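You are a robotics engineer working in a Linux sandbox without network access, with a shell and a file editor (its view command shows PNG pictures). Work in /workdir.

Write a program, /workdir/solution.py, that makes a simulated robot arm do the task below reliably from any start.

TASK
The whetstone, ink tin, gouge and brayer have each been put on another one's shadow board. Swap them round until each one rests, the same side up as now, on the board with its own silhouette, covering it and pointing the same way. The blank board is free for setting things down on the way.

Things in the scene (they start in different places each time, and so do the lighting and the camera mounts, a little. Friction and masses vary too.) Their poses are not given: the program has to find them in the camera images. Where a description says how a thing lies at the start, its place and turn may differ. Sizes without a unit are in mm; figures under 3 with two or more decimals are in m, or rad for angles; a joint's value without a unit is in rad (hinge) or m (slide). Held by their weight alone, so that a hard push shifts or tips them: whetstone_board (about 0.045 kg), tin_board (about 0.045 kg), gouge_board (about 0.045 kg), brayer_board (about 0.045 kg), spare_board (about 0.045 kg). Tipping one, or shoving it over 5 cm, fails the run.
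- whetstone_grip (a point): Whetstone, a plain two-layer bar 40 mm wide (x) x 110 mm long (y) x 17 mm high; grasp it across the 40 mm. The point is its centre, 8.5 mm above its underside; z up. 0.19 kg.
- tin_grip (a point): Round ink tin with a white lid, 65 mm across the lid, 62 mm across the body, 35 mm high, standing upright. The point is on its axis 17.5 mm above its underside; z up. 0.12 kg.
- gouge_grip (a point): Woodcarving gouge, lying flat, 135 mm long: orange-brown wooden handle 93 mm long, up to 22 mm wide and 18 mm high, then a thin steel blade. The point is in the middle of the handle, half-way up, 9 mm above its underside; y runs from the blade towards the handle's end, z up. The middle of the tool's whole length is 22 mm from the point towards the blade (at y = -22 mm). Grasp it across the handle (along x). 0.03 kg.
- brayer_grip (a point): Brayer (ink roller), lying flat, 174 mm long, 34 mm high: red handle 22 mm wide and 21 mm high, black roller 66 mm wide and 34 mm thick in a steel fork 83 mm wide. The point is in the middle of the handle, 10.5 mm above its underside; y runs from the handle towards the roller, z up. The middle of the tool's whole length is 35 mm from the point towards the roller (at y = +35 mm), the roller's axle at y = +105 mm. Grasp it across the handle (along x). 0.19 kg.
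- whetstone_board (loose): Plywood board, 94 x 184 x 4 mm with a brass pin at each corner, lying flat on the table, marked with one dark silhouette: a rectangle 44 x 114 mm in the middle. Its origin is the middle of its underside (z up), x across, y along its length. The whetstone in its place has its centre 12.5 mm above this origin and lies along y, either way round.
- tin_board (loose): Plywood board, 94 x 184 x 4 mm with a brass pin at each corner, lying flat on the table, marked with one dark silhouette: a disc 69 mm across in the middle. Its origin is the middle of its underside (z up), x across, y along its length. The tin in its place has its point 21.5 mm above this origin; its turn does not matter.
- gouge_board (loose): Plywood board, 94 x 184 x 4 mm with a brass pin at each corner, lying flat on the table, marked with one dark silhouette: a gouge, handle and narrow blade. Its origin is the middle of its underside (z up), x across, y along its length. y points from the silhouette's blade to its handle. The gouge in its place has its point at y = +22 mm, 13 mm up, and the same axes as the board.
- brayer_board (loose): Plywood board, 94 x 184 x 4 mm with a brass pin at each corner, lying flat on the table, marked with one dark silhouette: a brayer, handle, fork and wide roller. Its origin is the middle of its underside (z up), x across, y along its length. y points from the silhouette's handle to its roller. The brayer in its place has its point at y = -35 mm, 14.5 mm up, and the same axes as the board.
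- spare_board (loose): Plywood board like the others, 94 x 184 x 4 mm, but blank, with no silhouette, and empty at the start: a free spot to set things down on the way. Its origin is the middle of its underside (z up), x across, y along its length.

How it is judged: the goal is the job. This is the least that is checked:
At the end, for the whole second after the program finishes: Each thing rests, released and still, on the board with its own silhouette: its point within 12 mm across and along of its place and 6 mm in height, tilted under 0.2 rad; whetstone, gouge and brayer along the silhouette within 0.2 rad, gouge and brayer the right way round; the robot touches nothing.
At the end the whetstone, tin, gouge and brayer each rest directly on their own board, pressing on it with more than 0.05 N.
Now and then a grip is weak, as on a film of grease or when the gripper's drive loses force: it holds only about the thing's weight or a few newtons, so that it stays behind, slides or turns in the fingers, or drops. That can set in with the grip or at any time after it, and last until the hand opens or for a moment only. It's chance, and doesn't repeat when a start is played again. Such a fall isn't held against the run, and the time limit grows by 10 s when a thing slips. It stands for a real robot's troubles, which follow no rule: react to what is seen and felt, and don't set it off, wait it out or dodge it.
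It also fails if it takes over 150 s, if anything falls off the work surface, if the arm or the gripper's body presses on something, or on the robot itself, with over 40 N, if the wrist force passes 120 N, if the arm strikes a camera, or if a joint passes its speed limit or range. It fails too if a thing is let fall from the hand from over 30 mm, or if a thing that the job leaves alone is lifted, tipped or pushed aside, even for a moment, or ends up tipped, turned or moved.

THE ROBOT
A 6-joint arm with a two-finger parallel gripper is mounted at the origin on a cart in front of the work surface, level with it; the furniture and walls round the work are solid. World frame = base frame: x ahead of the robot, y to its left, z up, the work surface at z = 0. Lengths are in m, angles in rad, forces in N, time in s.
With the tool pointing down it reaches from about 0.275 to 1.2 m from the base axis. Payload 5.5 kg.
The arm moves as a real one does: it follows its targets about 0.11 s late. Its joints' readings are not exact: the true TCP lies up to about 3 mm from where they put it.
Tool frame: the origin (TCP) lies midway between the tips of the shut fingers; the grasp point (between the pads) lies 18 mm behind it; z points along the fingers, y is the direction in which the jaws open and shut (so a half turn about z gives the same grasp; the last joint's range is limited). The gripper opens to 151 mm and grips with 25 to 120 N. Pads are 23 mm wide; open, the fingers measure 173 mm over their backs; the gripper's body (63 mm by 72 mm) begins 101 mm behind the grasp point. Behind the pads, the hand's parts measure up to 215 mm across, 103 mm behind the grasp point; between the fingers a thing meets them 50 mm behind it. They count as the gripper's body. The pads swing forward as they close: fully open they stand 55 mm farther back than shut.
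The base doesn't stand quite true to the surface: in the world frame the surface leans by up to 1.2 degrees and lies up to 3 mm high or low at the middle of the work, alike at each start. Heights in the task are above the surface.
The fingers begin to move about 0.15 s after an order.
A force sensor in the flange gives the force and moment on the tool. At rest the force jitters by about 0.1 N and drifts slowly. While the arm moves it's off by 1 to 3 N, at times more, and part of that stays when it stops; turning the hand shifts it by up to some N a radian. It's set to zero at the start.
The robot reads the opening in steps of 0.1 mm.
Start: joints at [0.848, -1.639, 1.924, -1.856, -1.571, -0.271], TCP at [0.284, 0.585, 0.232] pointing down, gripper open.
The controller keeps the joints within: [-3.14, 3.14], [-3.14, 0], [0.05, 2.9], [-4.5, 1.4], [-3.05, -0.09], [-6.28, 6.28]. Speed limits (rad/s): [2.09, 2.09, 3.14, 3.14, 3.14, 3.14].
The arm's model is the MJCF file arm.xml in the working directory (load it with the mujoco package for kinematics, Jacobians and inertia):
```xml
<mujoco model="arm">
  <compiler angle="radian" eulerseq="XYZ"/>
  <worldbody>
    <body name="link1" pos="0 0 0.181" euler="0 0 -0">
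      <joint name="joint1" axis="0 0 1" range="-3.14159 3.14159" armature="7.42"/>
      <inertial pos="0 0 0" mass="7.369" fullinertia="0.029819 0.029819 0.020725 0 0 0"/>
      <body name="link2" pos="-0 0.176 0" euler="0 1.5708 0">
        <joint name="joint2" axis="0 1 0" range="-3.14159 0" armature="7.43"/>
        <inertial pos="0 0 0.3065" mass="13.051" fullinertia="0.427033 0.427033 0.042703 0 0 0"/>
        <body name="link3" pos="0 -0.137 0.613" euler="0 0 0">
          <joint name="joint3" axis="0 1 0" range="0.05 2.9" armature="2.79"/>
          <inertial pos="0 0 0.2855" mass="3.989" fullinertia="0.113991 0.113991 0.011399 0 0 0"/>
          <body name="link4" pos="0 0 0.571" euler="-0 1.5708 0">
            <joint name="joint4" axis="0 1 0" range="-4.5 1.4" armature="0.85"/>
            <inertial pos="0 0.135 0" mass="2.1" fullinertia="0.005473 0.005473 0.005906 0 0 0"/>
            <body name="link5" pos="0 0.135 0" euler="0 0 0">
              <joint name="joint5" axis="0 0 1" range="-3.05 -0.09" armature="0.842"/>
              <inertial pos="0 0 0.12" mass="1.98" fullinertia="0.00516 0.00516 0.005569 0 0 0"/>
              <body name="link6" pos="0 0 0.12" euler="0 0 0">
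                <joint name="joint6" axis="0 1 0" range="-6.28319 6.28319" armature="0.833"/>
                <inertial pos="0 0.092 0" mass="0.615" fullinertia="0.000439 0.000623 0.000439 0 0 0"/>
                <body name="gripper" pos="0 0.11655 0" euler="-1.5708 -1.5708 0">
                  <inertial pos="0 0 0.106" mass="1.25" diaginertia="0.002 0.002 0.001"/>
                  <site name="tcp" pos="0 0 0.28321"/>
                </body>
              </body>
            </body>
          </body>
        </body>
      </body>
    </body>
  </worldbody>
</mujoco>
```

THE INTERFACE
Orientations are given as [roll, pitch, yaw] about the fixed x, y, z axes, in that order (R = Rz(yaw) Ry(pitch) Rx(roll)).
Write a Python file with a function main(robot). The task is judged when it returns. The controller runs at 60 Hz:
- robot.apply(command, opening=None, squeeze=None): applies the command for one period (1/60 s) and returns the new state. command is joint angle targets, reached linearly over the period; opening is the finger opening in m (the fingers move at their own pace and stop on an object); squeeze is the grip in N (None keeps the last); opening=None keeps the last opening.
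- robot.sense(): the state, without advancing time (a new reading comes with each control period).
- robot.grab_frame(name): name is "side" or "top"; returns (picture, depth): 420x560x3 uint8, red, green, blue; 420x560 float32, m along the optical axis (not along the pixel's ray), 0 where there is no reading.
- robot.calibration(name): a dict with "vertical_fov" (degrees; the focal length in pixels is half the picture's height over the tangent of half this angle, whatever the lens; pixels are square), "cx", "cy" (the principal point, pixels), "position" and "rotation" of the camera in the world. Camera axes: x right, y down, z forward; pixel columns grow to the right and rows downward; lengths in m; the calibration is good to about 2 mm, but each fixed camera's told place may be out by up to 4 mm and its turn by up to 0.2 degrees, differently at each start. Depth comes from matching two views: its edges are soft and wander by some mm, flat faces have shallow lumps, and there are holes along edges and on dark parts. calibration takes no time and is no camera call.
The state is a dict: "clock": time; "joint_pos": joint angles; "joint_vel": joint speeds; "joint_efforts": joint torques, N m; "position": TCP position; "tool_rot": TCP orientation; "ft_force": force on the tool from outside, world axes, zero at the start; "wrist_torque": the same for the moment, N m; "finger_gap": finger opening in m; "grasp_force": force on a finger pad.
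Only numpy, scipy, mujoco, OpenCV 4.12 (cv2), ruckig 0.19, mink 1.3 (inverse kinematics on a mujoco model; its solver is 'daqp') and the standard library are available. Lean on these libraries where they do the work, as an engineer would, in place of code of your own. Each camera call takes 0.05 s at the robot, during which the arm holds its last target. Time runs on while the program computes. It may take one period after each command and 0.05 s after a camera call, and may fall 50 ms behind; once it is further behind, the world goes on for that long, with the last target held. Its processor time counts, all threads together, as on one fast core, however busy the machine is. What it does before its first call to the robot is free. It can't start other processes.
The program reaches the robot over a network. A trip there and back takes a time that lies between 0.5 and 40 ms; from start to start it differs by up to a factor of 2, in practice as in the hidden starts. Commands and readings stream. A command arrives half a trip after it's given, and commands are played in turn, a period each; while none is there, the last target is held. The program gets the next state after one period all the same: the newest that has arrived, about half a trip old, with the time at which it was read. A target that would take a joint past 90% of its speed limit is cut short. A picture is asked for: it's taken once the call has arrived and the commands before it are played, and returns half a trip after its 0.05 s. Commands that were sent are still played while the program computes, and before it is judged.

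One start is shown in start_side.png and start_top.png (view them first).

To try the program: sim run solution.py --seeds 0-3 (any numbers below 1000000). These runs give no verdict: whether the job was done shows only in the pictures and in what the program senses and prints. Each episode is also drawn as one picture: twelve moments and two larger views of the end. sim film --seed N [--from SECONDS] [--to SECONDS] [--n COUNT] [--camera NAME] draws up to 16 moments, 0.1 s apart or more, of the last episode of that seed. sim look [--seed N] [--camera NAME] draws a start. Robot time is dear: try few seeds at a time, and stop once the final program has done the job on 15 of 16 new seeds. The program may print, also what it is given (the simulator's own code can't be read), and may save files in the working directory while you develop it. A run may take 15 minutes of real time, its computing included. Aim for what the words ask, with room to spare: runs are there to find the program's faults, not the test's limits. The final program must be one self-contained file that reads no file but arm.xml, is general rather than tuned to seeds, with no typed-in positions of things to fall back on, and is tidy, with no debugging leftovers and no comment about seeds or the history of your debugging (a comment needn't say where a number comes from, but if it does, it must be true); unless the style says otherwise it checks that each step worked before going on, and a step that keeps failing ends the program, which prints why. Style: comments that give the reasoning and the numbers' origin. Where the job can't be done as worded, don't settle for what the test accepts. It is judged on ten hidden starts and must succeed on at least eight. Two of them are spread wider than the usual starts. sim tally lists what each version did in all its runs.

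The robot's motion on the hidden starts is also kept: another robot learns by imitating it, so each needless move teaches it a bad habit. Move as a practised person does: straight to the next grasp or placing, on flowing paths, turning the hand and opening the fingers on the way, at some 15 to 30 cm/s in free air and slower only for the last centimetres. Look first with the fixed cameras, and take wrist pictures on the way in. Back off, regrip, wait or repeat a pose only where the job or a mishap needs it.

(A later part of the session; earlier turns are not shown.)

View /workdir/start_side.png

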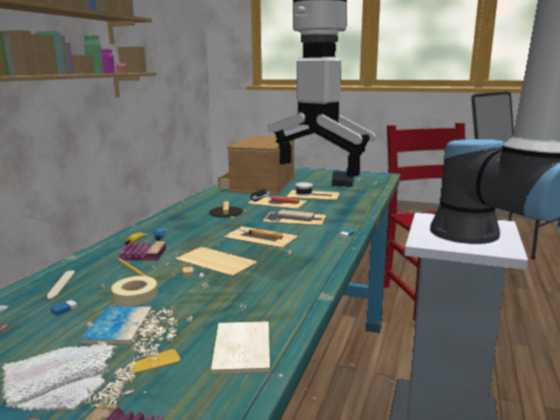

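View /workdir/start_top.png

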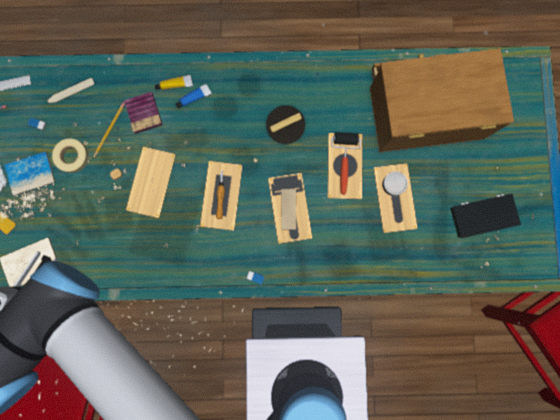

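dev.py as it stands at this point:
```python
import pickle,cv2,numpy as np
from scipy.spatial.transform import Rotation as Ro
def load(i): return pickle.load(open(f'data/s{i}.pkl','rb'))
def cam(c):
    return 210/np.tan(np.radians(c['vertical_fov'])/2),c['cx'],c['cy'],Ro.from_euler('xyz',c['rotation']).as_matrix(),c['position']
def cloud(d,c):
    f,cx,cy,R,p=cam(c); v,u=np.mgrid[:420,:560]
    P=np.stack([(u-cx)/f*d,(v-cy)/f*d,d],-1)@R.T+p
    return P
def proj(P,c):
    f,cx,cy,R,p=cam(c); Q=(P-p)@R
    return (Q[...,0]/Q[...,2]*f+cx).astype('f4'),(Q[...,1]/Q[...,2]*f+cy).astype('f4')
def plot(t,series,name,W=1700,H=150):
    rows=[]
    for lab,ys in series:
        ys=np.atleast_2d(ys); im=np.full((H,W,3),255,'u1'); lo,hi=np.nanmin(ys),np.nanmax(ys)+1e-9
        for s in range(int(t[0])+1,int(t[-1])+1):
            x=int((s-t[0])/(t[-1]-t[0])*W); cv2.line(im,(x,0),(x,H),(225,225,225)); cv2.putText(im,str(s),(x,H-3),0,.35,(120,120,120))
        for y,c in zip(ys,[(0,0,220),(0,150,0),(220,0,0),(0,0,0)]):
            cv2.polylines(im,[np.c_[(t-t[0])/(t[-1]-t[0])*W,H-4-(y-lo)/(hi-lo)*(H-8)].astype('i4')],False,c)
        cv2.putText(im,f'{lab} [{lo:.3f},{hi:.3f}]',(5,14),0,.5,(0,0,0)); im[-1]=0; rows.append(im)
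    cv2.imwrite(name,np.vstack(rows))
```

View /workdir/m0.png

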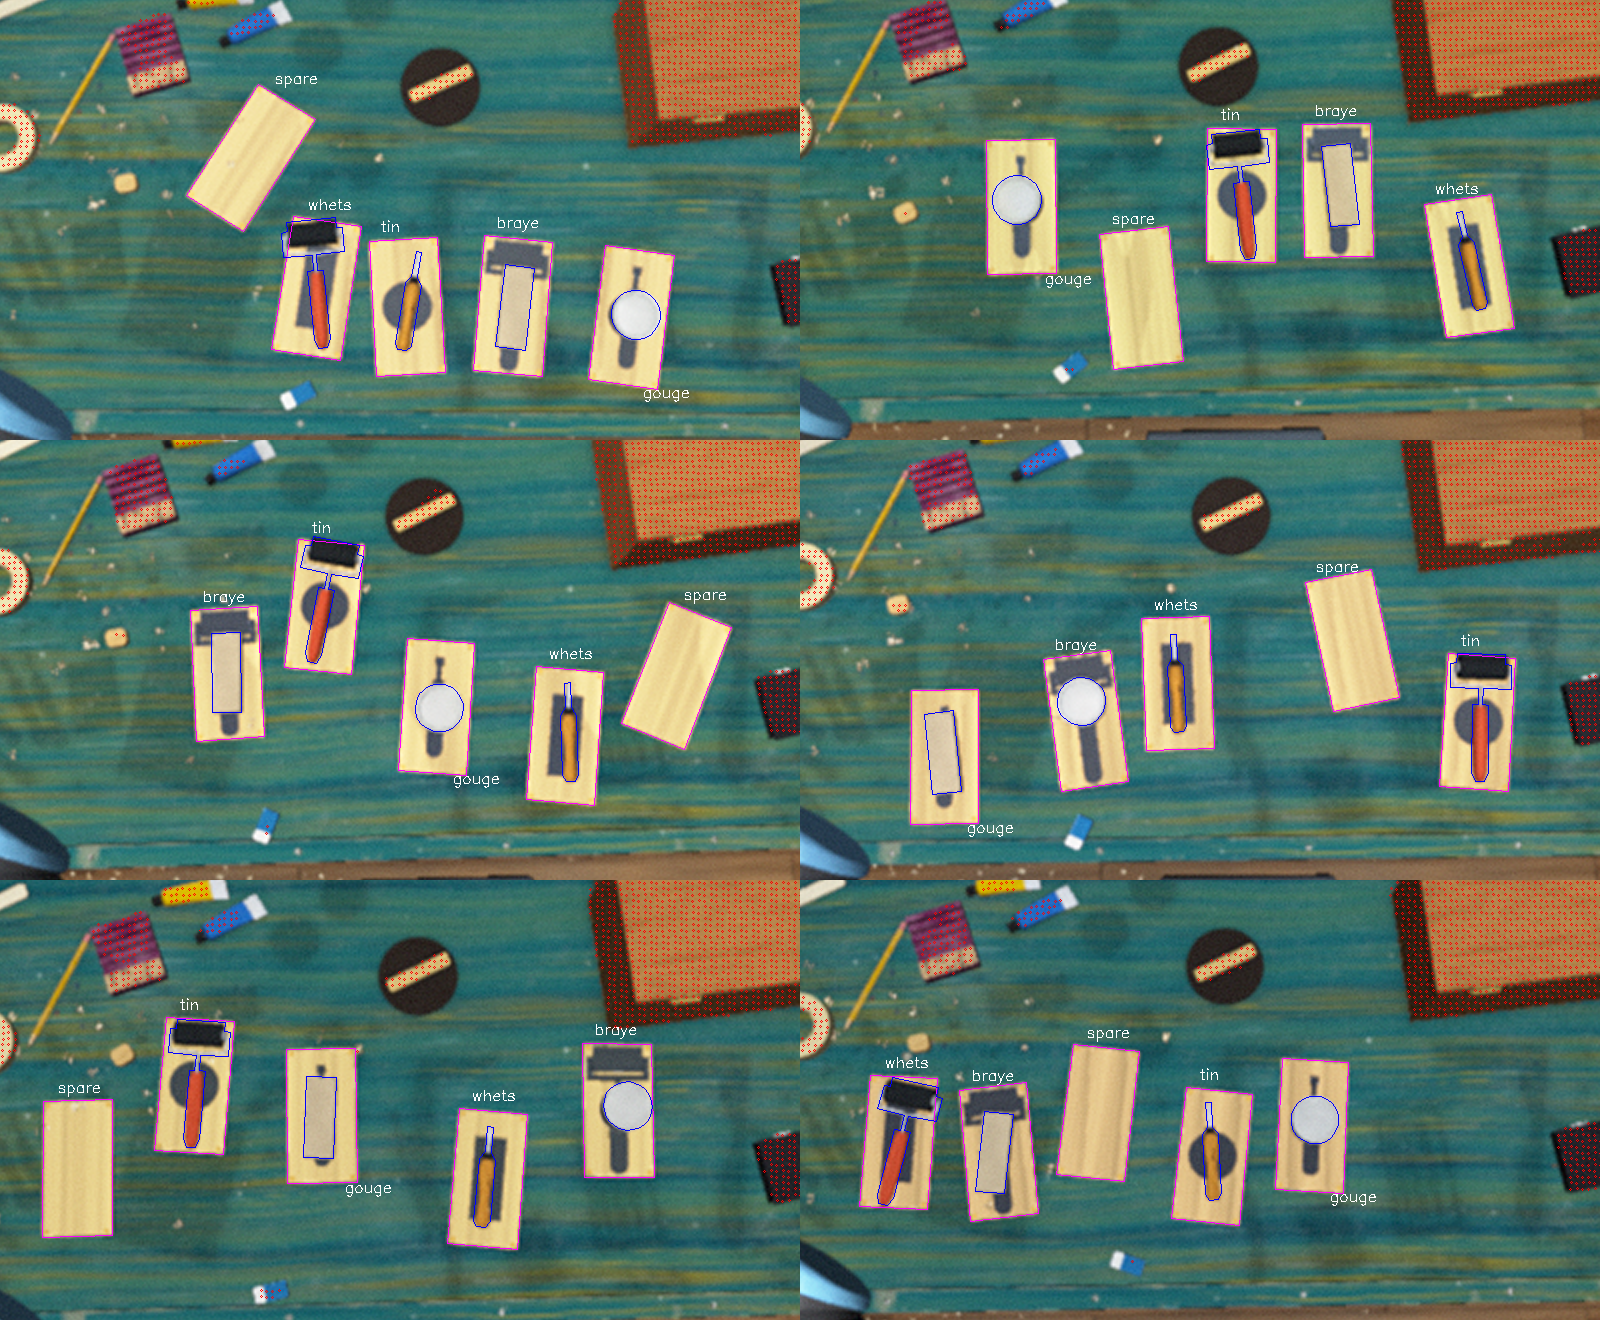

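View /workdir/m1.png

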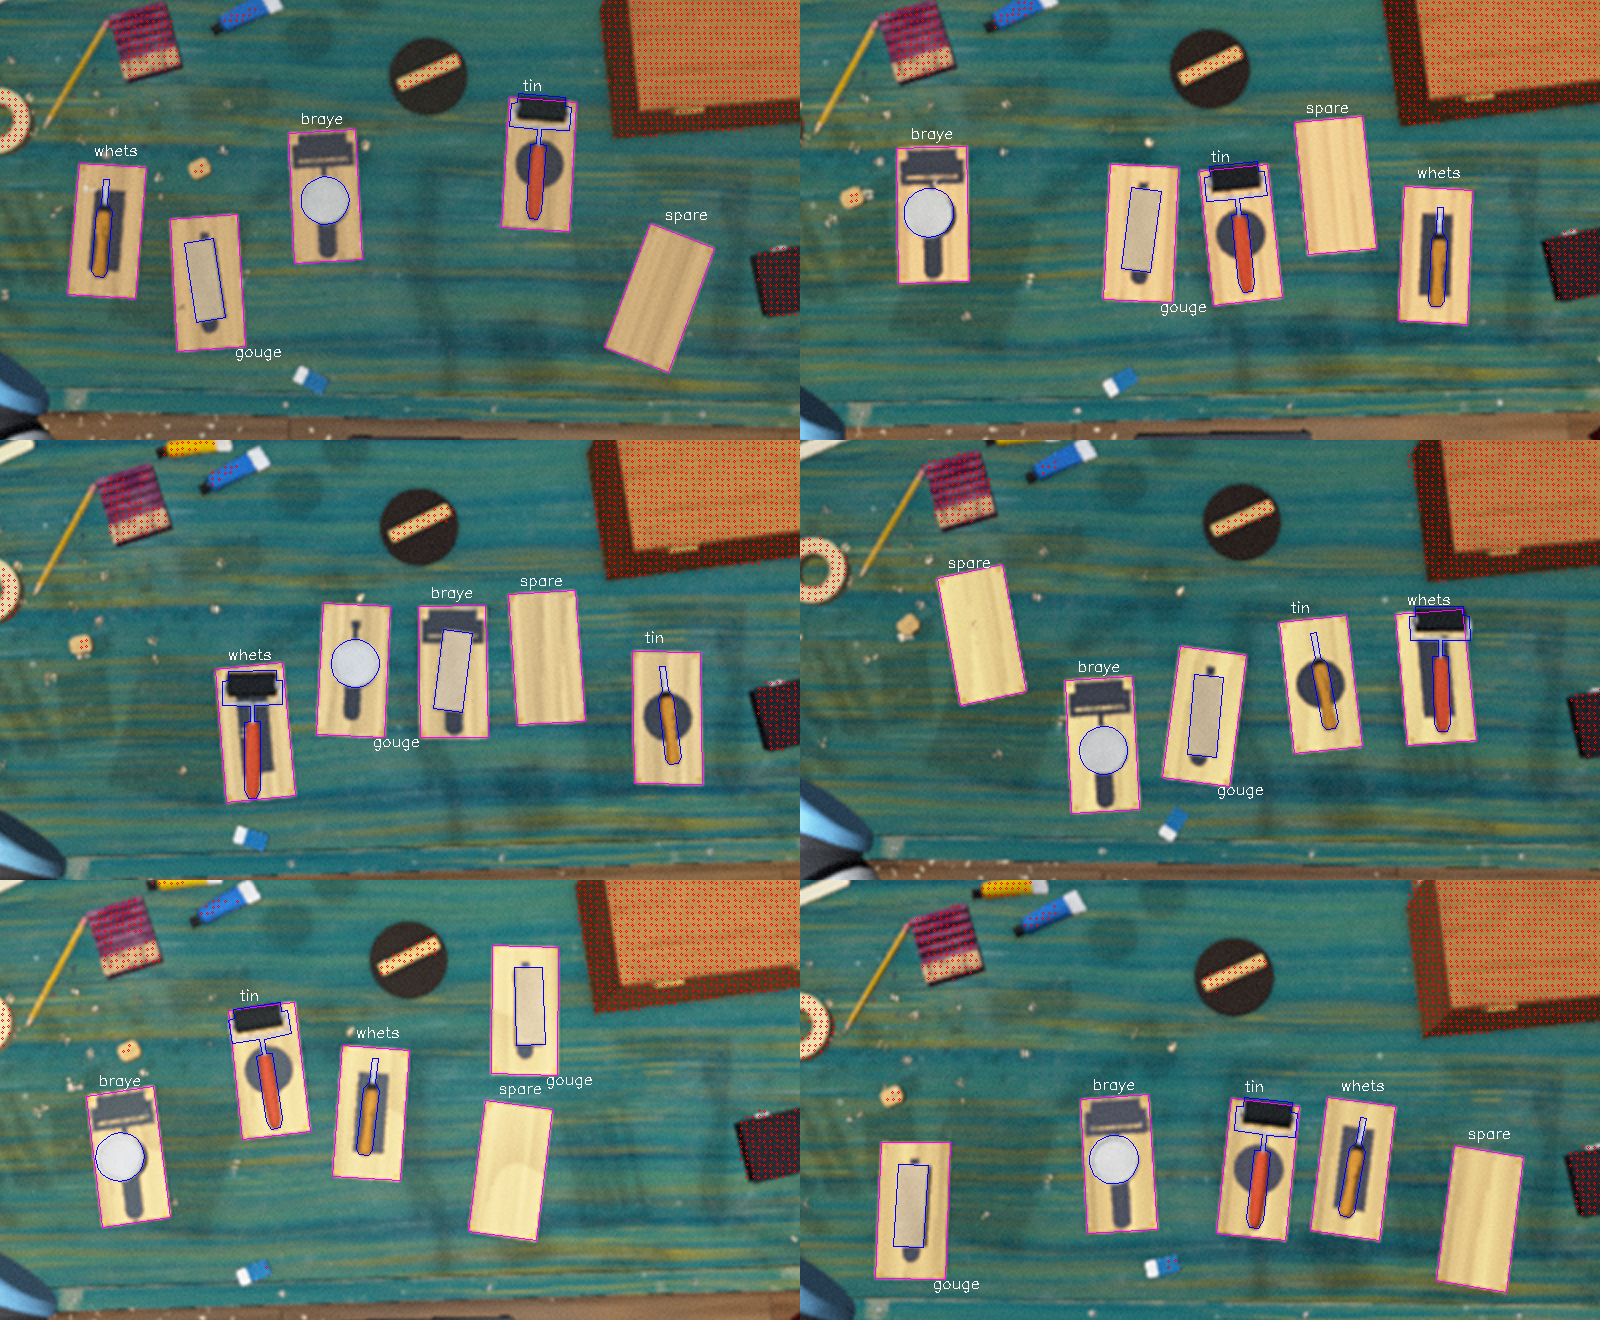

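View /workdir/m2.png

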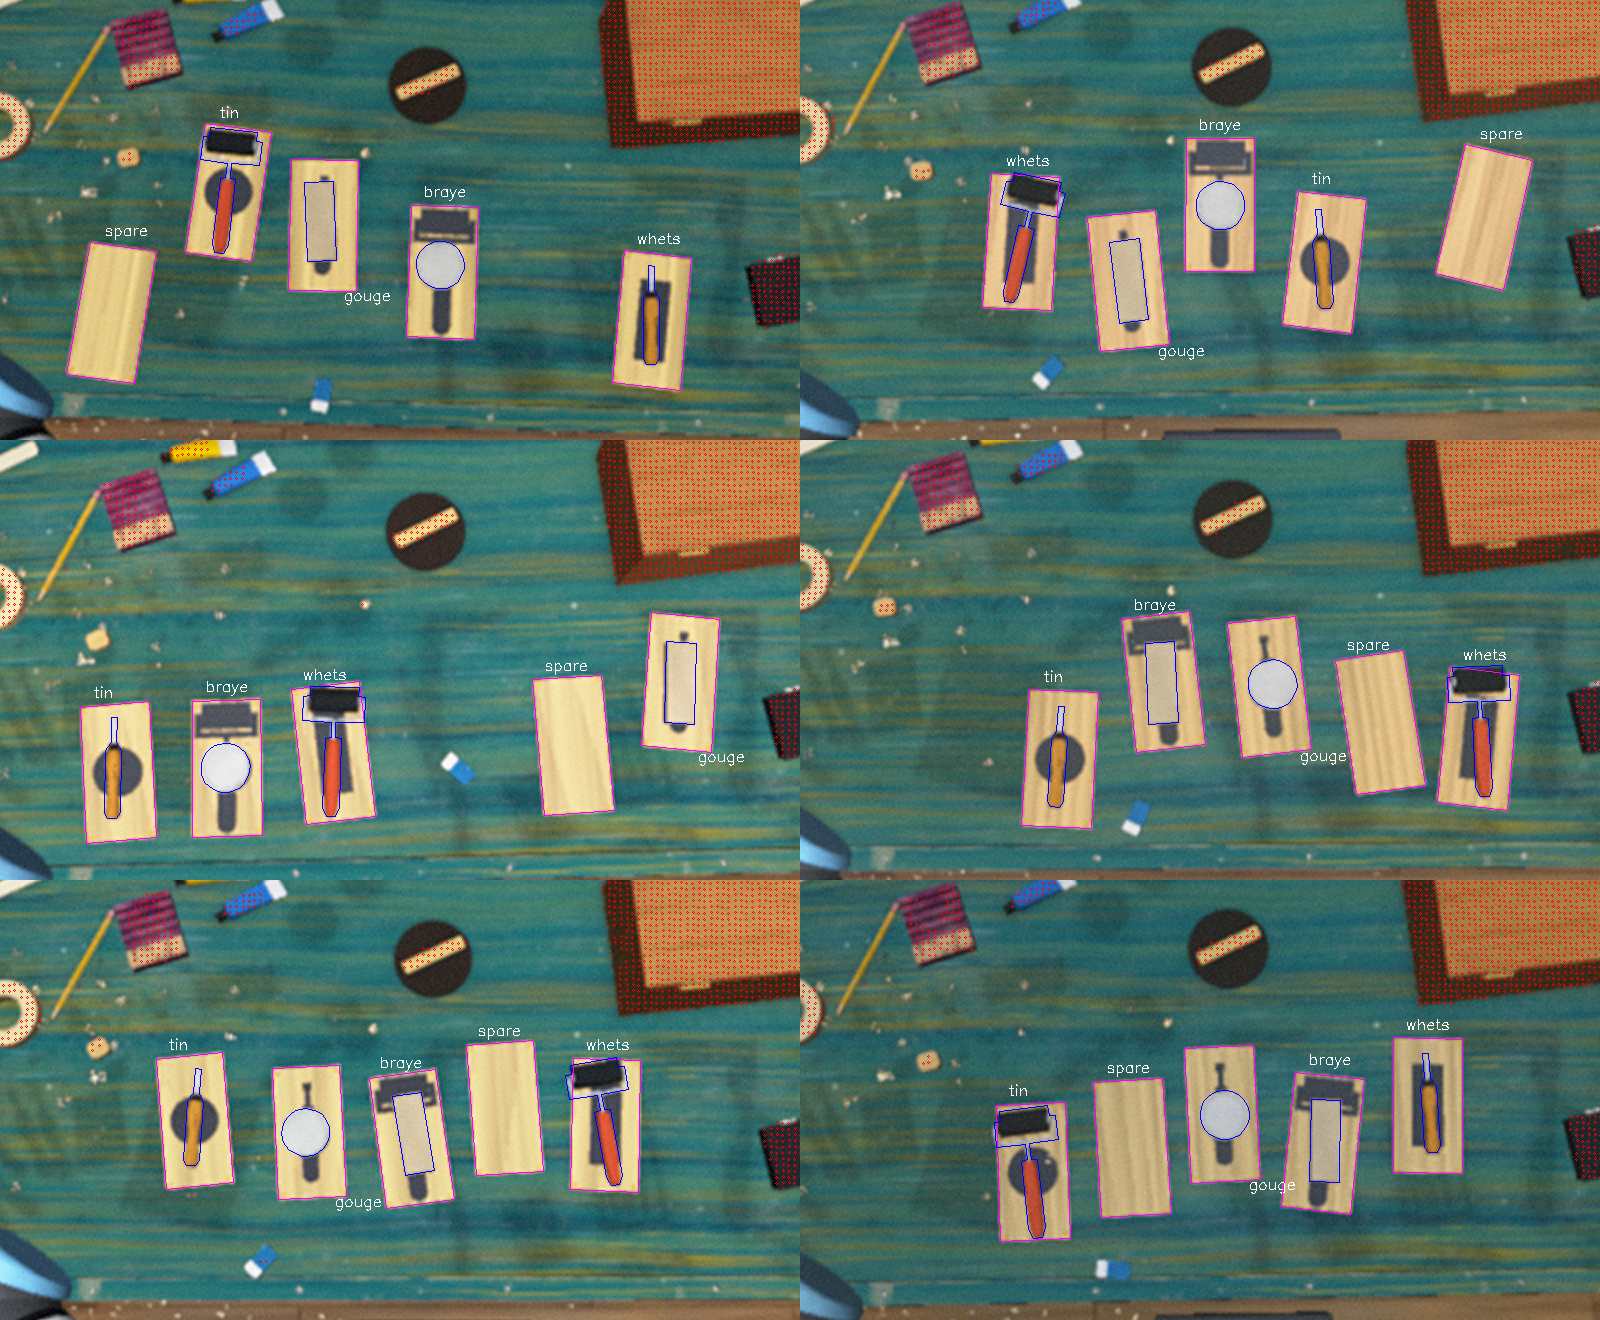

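```bash
cd /workdir; mkdir -p logs; cat > wrap.txt <<'E'

_main=main
class _Rec:
    def __init__(s,r): s.r=r;s.log=[];s.frames=[];s.ev=[];s.t=0
    def sense(s): return s.r.sense()
    def calibration(s,n): return s.r.calibration(n)
    def grab_frame(s,n):
        f=s.r.grab_frame(n); s.frames.append((s.t,f)); return f
    def apply(s,q,o=None,sq=None):
        st=s.r.apply(q,o,sq); s.t=st['clock']; s.log.append((q,o,st)); return st
def main(robot):
    import pickle,time,traceback
    r=_Rec(robot)
    def spy(cls,fn):
        f=getattr(cls,fn)
        def g(self,*a,**k):
            t=r.t; out=f(self,*a,**k); r.ev.append((fn,t,r.t,[x for x in a if isinstance(x,str)],out if isinstance(out,(str,bool)) else None))
            if fn=='transfer': print('  %.1f-%.1f'%(t,r.t),a,'offset',(self.scene.offset*1e3).round(1),'unchecked',self.scene.unchecked)
            if fn=='inspect': print('  %.1f-%.1f'%(t,r.t),'inspect')
            return out
        setattr(cls,fn,g)
    for fn in ('transfer','pick','carry','release','inspect'): spy(Sorter,fn)
    try: _main(r)
    except Exception: print(traceback.format_exc())
    name='/workdir/logs/t%d.pkl'%(time.time_ns()%10**12)
    pickle.dump(dict(log=r.log,frames=r.frames,ev=r.ev,top_cal=robot.calibration('top')),open(name,'wb')); print(name)
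E
cat > go.sh <<'E'
cat solution.py wrap.txt > logged.py
sim run logged.py --seeds $1 > run.log 2>&1
python - <<'P'
import re,os
t=open('run.log').read()
for s,n in re.findall(r'seed (\d+):.*?(/workdir/logs/t\d+.pkl)',t,re.S): os.rename(n,f'/workdir/logs/s{s}.pkl')
print(re.sub(r' */workdir/logs/t.*\n','',t))
P
E
cat > pl.py <<'E'
from dev import *
import sys
def get(s):
    D=pickle.load(open(f'logs/s{s}.pkl','rb'));g=lambda k:np.array([l[2][k] for l in D['log']]);return D,g
if __name__=='__main__':
    D,g=get(sys.argv[1]);t=g('clock');m=(t>float(sys.argv[2]))&(t<float(sys.argv[3])) if len(sys.argv)>2 else t>0
    p=g('position');v=np.linalg.norm(np.gradient(p,t,axis=0),axis=1)
    plot(t[m],[('xy',p[m,:2].T),('z',np.minimum(p[m,2],.1)),('speed',v[m]),('fz',np.clip(g('ft_force')[m,2],-8,40)),('gap',np.minimum(g('finger_gap')[m],.1)),('grasp',g('grasp_force')[m]),('tq',np.clip(g('wrist_torque')[m].T,-.3,.3))],'p.png',H=170)
E
bash go.sh 0-1; python pl.py 0
```

View /workdir/p.png

```text
seed 0: ran (38.53 s, 0.61 s of it while the program computed)
  peaks (forces smoothed over 0.04 s; joint_speed as a share of its limit): {'wrist_N': 16.99, 'joint_speed': 0.37}
  printed:
      0.0-5.1 ('brayer', 'spare') offset [0. 0.] unchecked {'brayer'}
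      5.1-10.6 ('whetstone', 'whetstone') offset [0.5 0.8] unchecked {'whetstone'}
      10.6-15.8 ('brayer', 'brayer') offset [ 2.3 -0.7] unchecked {'brayer'}
    17.9 s: the gouge was missed: the fingers stopped 12 mm apart
      15.8-18.1 ('gouge', 'spare') offset [0.1 0.9] unchecked set()
      18.1-19.5 inspect
    21.4 s: the gouge was missed: the fingers stopped 11 mm apart
      19.5-21.6 ('gouge', 'spare') offset [0.1 0.9] unchecked set()
      21.6-23.0 inspect
    24.9 s: the gouge was missed: the fingers stopped 12 mm apart
      23.0-25.1 ('gouge', 'spare') offset [0.1 0.9] unchecked set()
      25.1-26.5 inspect
    28.4 s: the gouge was missed: the fingers stopped 11 mm apart
      26.5-28.6 ('gouge', 'spare') offset [0.1 0.9] unchecked set()
      28.6-30.0 inspect
    31.9 s: the gouge was missed: the fingers stopped 12 mm apart
      30.0-32.1 ('gouge', 'spare') offset [0.1 0.9] unchecked set()
      32.1-33.5 inspect
    35.5 s: the gouge was missed: the fingers stopped 11 mm apart
      33.5-35.6 ('gouge', 'spare') offset [0.1 0.9] unchecked set()
      35.6-37.0 inspect
    Stopped: the gouge is still not in its place after 6 tries.
seed 1: ran (26.84 s, 0.5 s of it while the program computed)
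  peaks (forces smoothed over 0.04 s; joint_speed as a share of its limit): {'wrist_N': 13.8, 'joint_speed': 0.32}
  printed:
      0.0-5.0 ('tin', 'spare') offset [0. 0.] unchecked {'tin'}
    8.4 s: the gouge was missed: the fingers stopped 11 mm apart
      5.0-8.6 ('gouge', 'gouge') offset [-0.6  6.1] unchecked set()
      8.6-9.8 inspect
    11.5 s: the gouge was missed: the fingers stopped 12 mm apart
      9.8-11.7 ('gouge', 'gouge') offset [-0.6  6.1] unchecked set()
      11.7-12.8 inspect
    14.6 s: the gouge was missed: the fingers stopped 11 mm apart
      12.8-14.8 ('gouge', 'gouge') offset [-0.6  6.1] unchecked set()
      14.8-16.0 inspect
    17.7 s: the gouge was missed: the fingers stopped 12 mm apart
      16.0-17.9 ('gouge', 'gouge') offset [-0.6  6.1] unchecked set()
      17.9-19.1 inspect
    20.9 s: the gouge was missed: the fingers stopped 11 mm apart
      19.1-21.1 ('gouge', 'gouge') offset [-0.6  6.1] unchecked set()
      21.1-22.2 inspect
    24.0 s: the gouge was missed: the fingers stopped 12 mm apart
      22.2-24.2 ('gouge', 'gouge') offset [-0.6  6.1] unchecked set()
      24.2-25.4 inspect
    Stopped: the gouge is still not in its place after 6 tries.
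seed 0 drawn, picture: /workdir/pics/film_23_0.png
seed 1 drawn, picture: /workdir/pics/film_23_1.png
2 run
```

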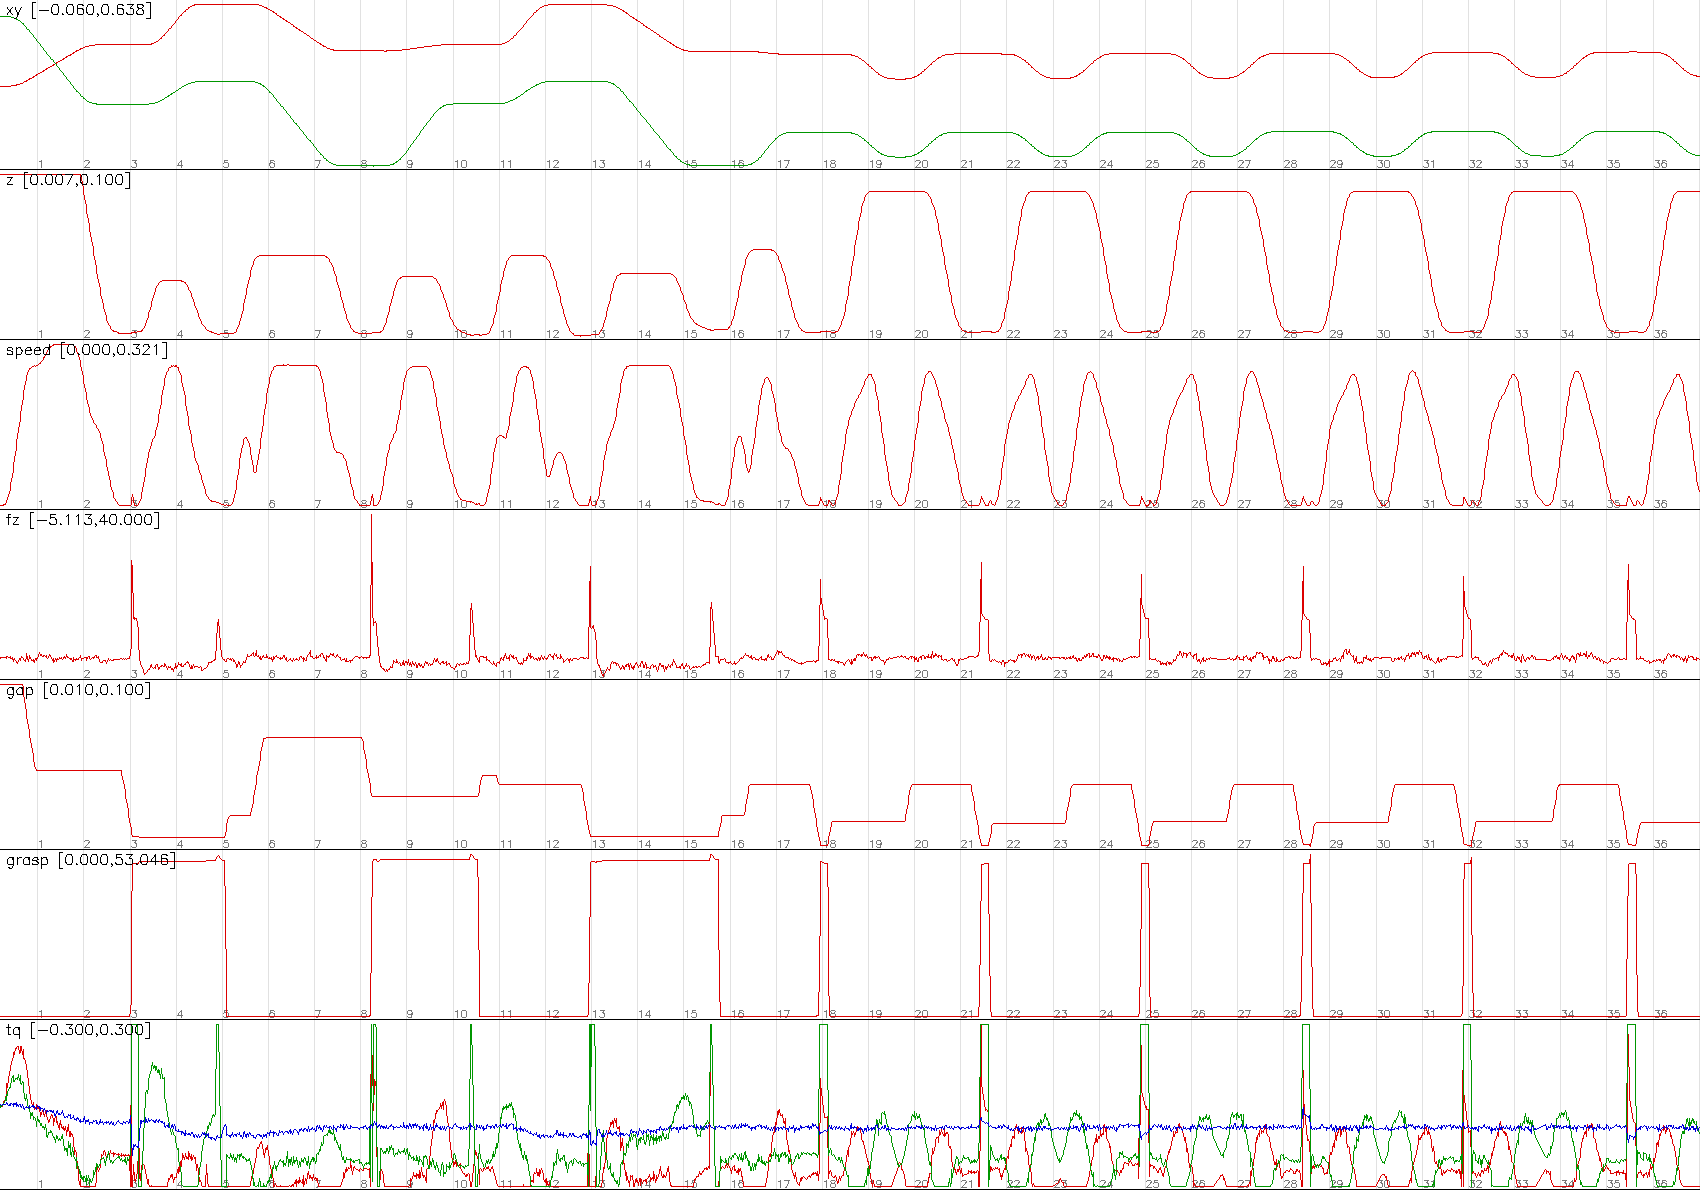

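```bash
cd /workdir; cat > tq.py <<'E'
from pl import *
from scipy.ndimage import uniform_filter1d as uf
np.set_printoptions(precision=3,suppress=True,linewidth=200)
ser=[]
for s in sys.argv[1:]:
    D,g=get(s);t=g('clock');p=g('position');yaw=g('tool_rot')[:,2];T=g('wrist_torque');F=g('ft_force')
    a=np.gradient(np.gradient(p,t,axis=0),t,axis=0)
    al=np.c_[np.cos(yaw),np.sin(yaw)];ac=np.c_[-np.sin(yaw),np.cos(yaw)]
    tj=uf((T[:,:2]*ac).sum(1),6);aa=uf((a[:,:2]*al).sum(1),6)
    m=uf((g('grasp_force')>0)*1.,15)<1e-6
    A=np.c_[np.ones(len(t)),aa,yaw];c=np.linalg.lstsq(A[m],tj[m],rcond=None)[0];r=tj-A@c
    print(s,c,r[m].std())
    n=min(len(t),1400);ser.append((t[:n],[(f'res {s}',np.clip(r[:n],-.15,.15)),('yaw',yaw[:n]),('gap',g('finger_gap')[:n])]))
ims=[]
for t,x in ser: plot(t,x,'p.png',H=150);ims.append(cv2.imread('p.png'))
cv2.imwrite('p.png',np.vstack(ims))
E
python tq.py 0 1
```

View /workdir/p.png

```text
0 [-0.209  0.336  0.225] 0.013961795865837156
1 [ 0.053  0.359 -0.049] 0.007687415491810057
```

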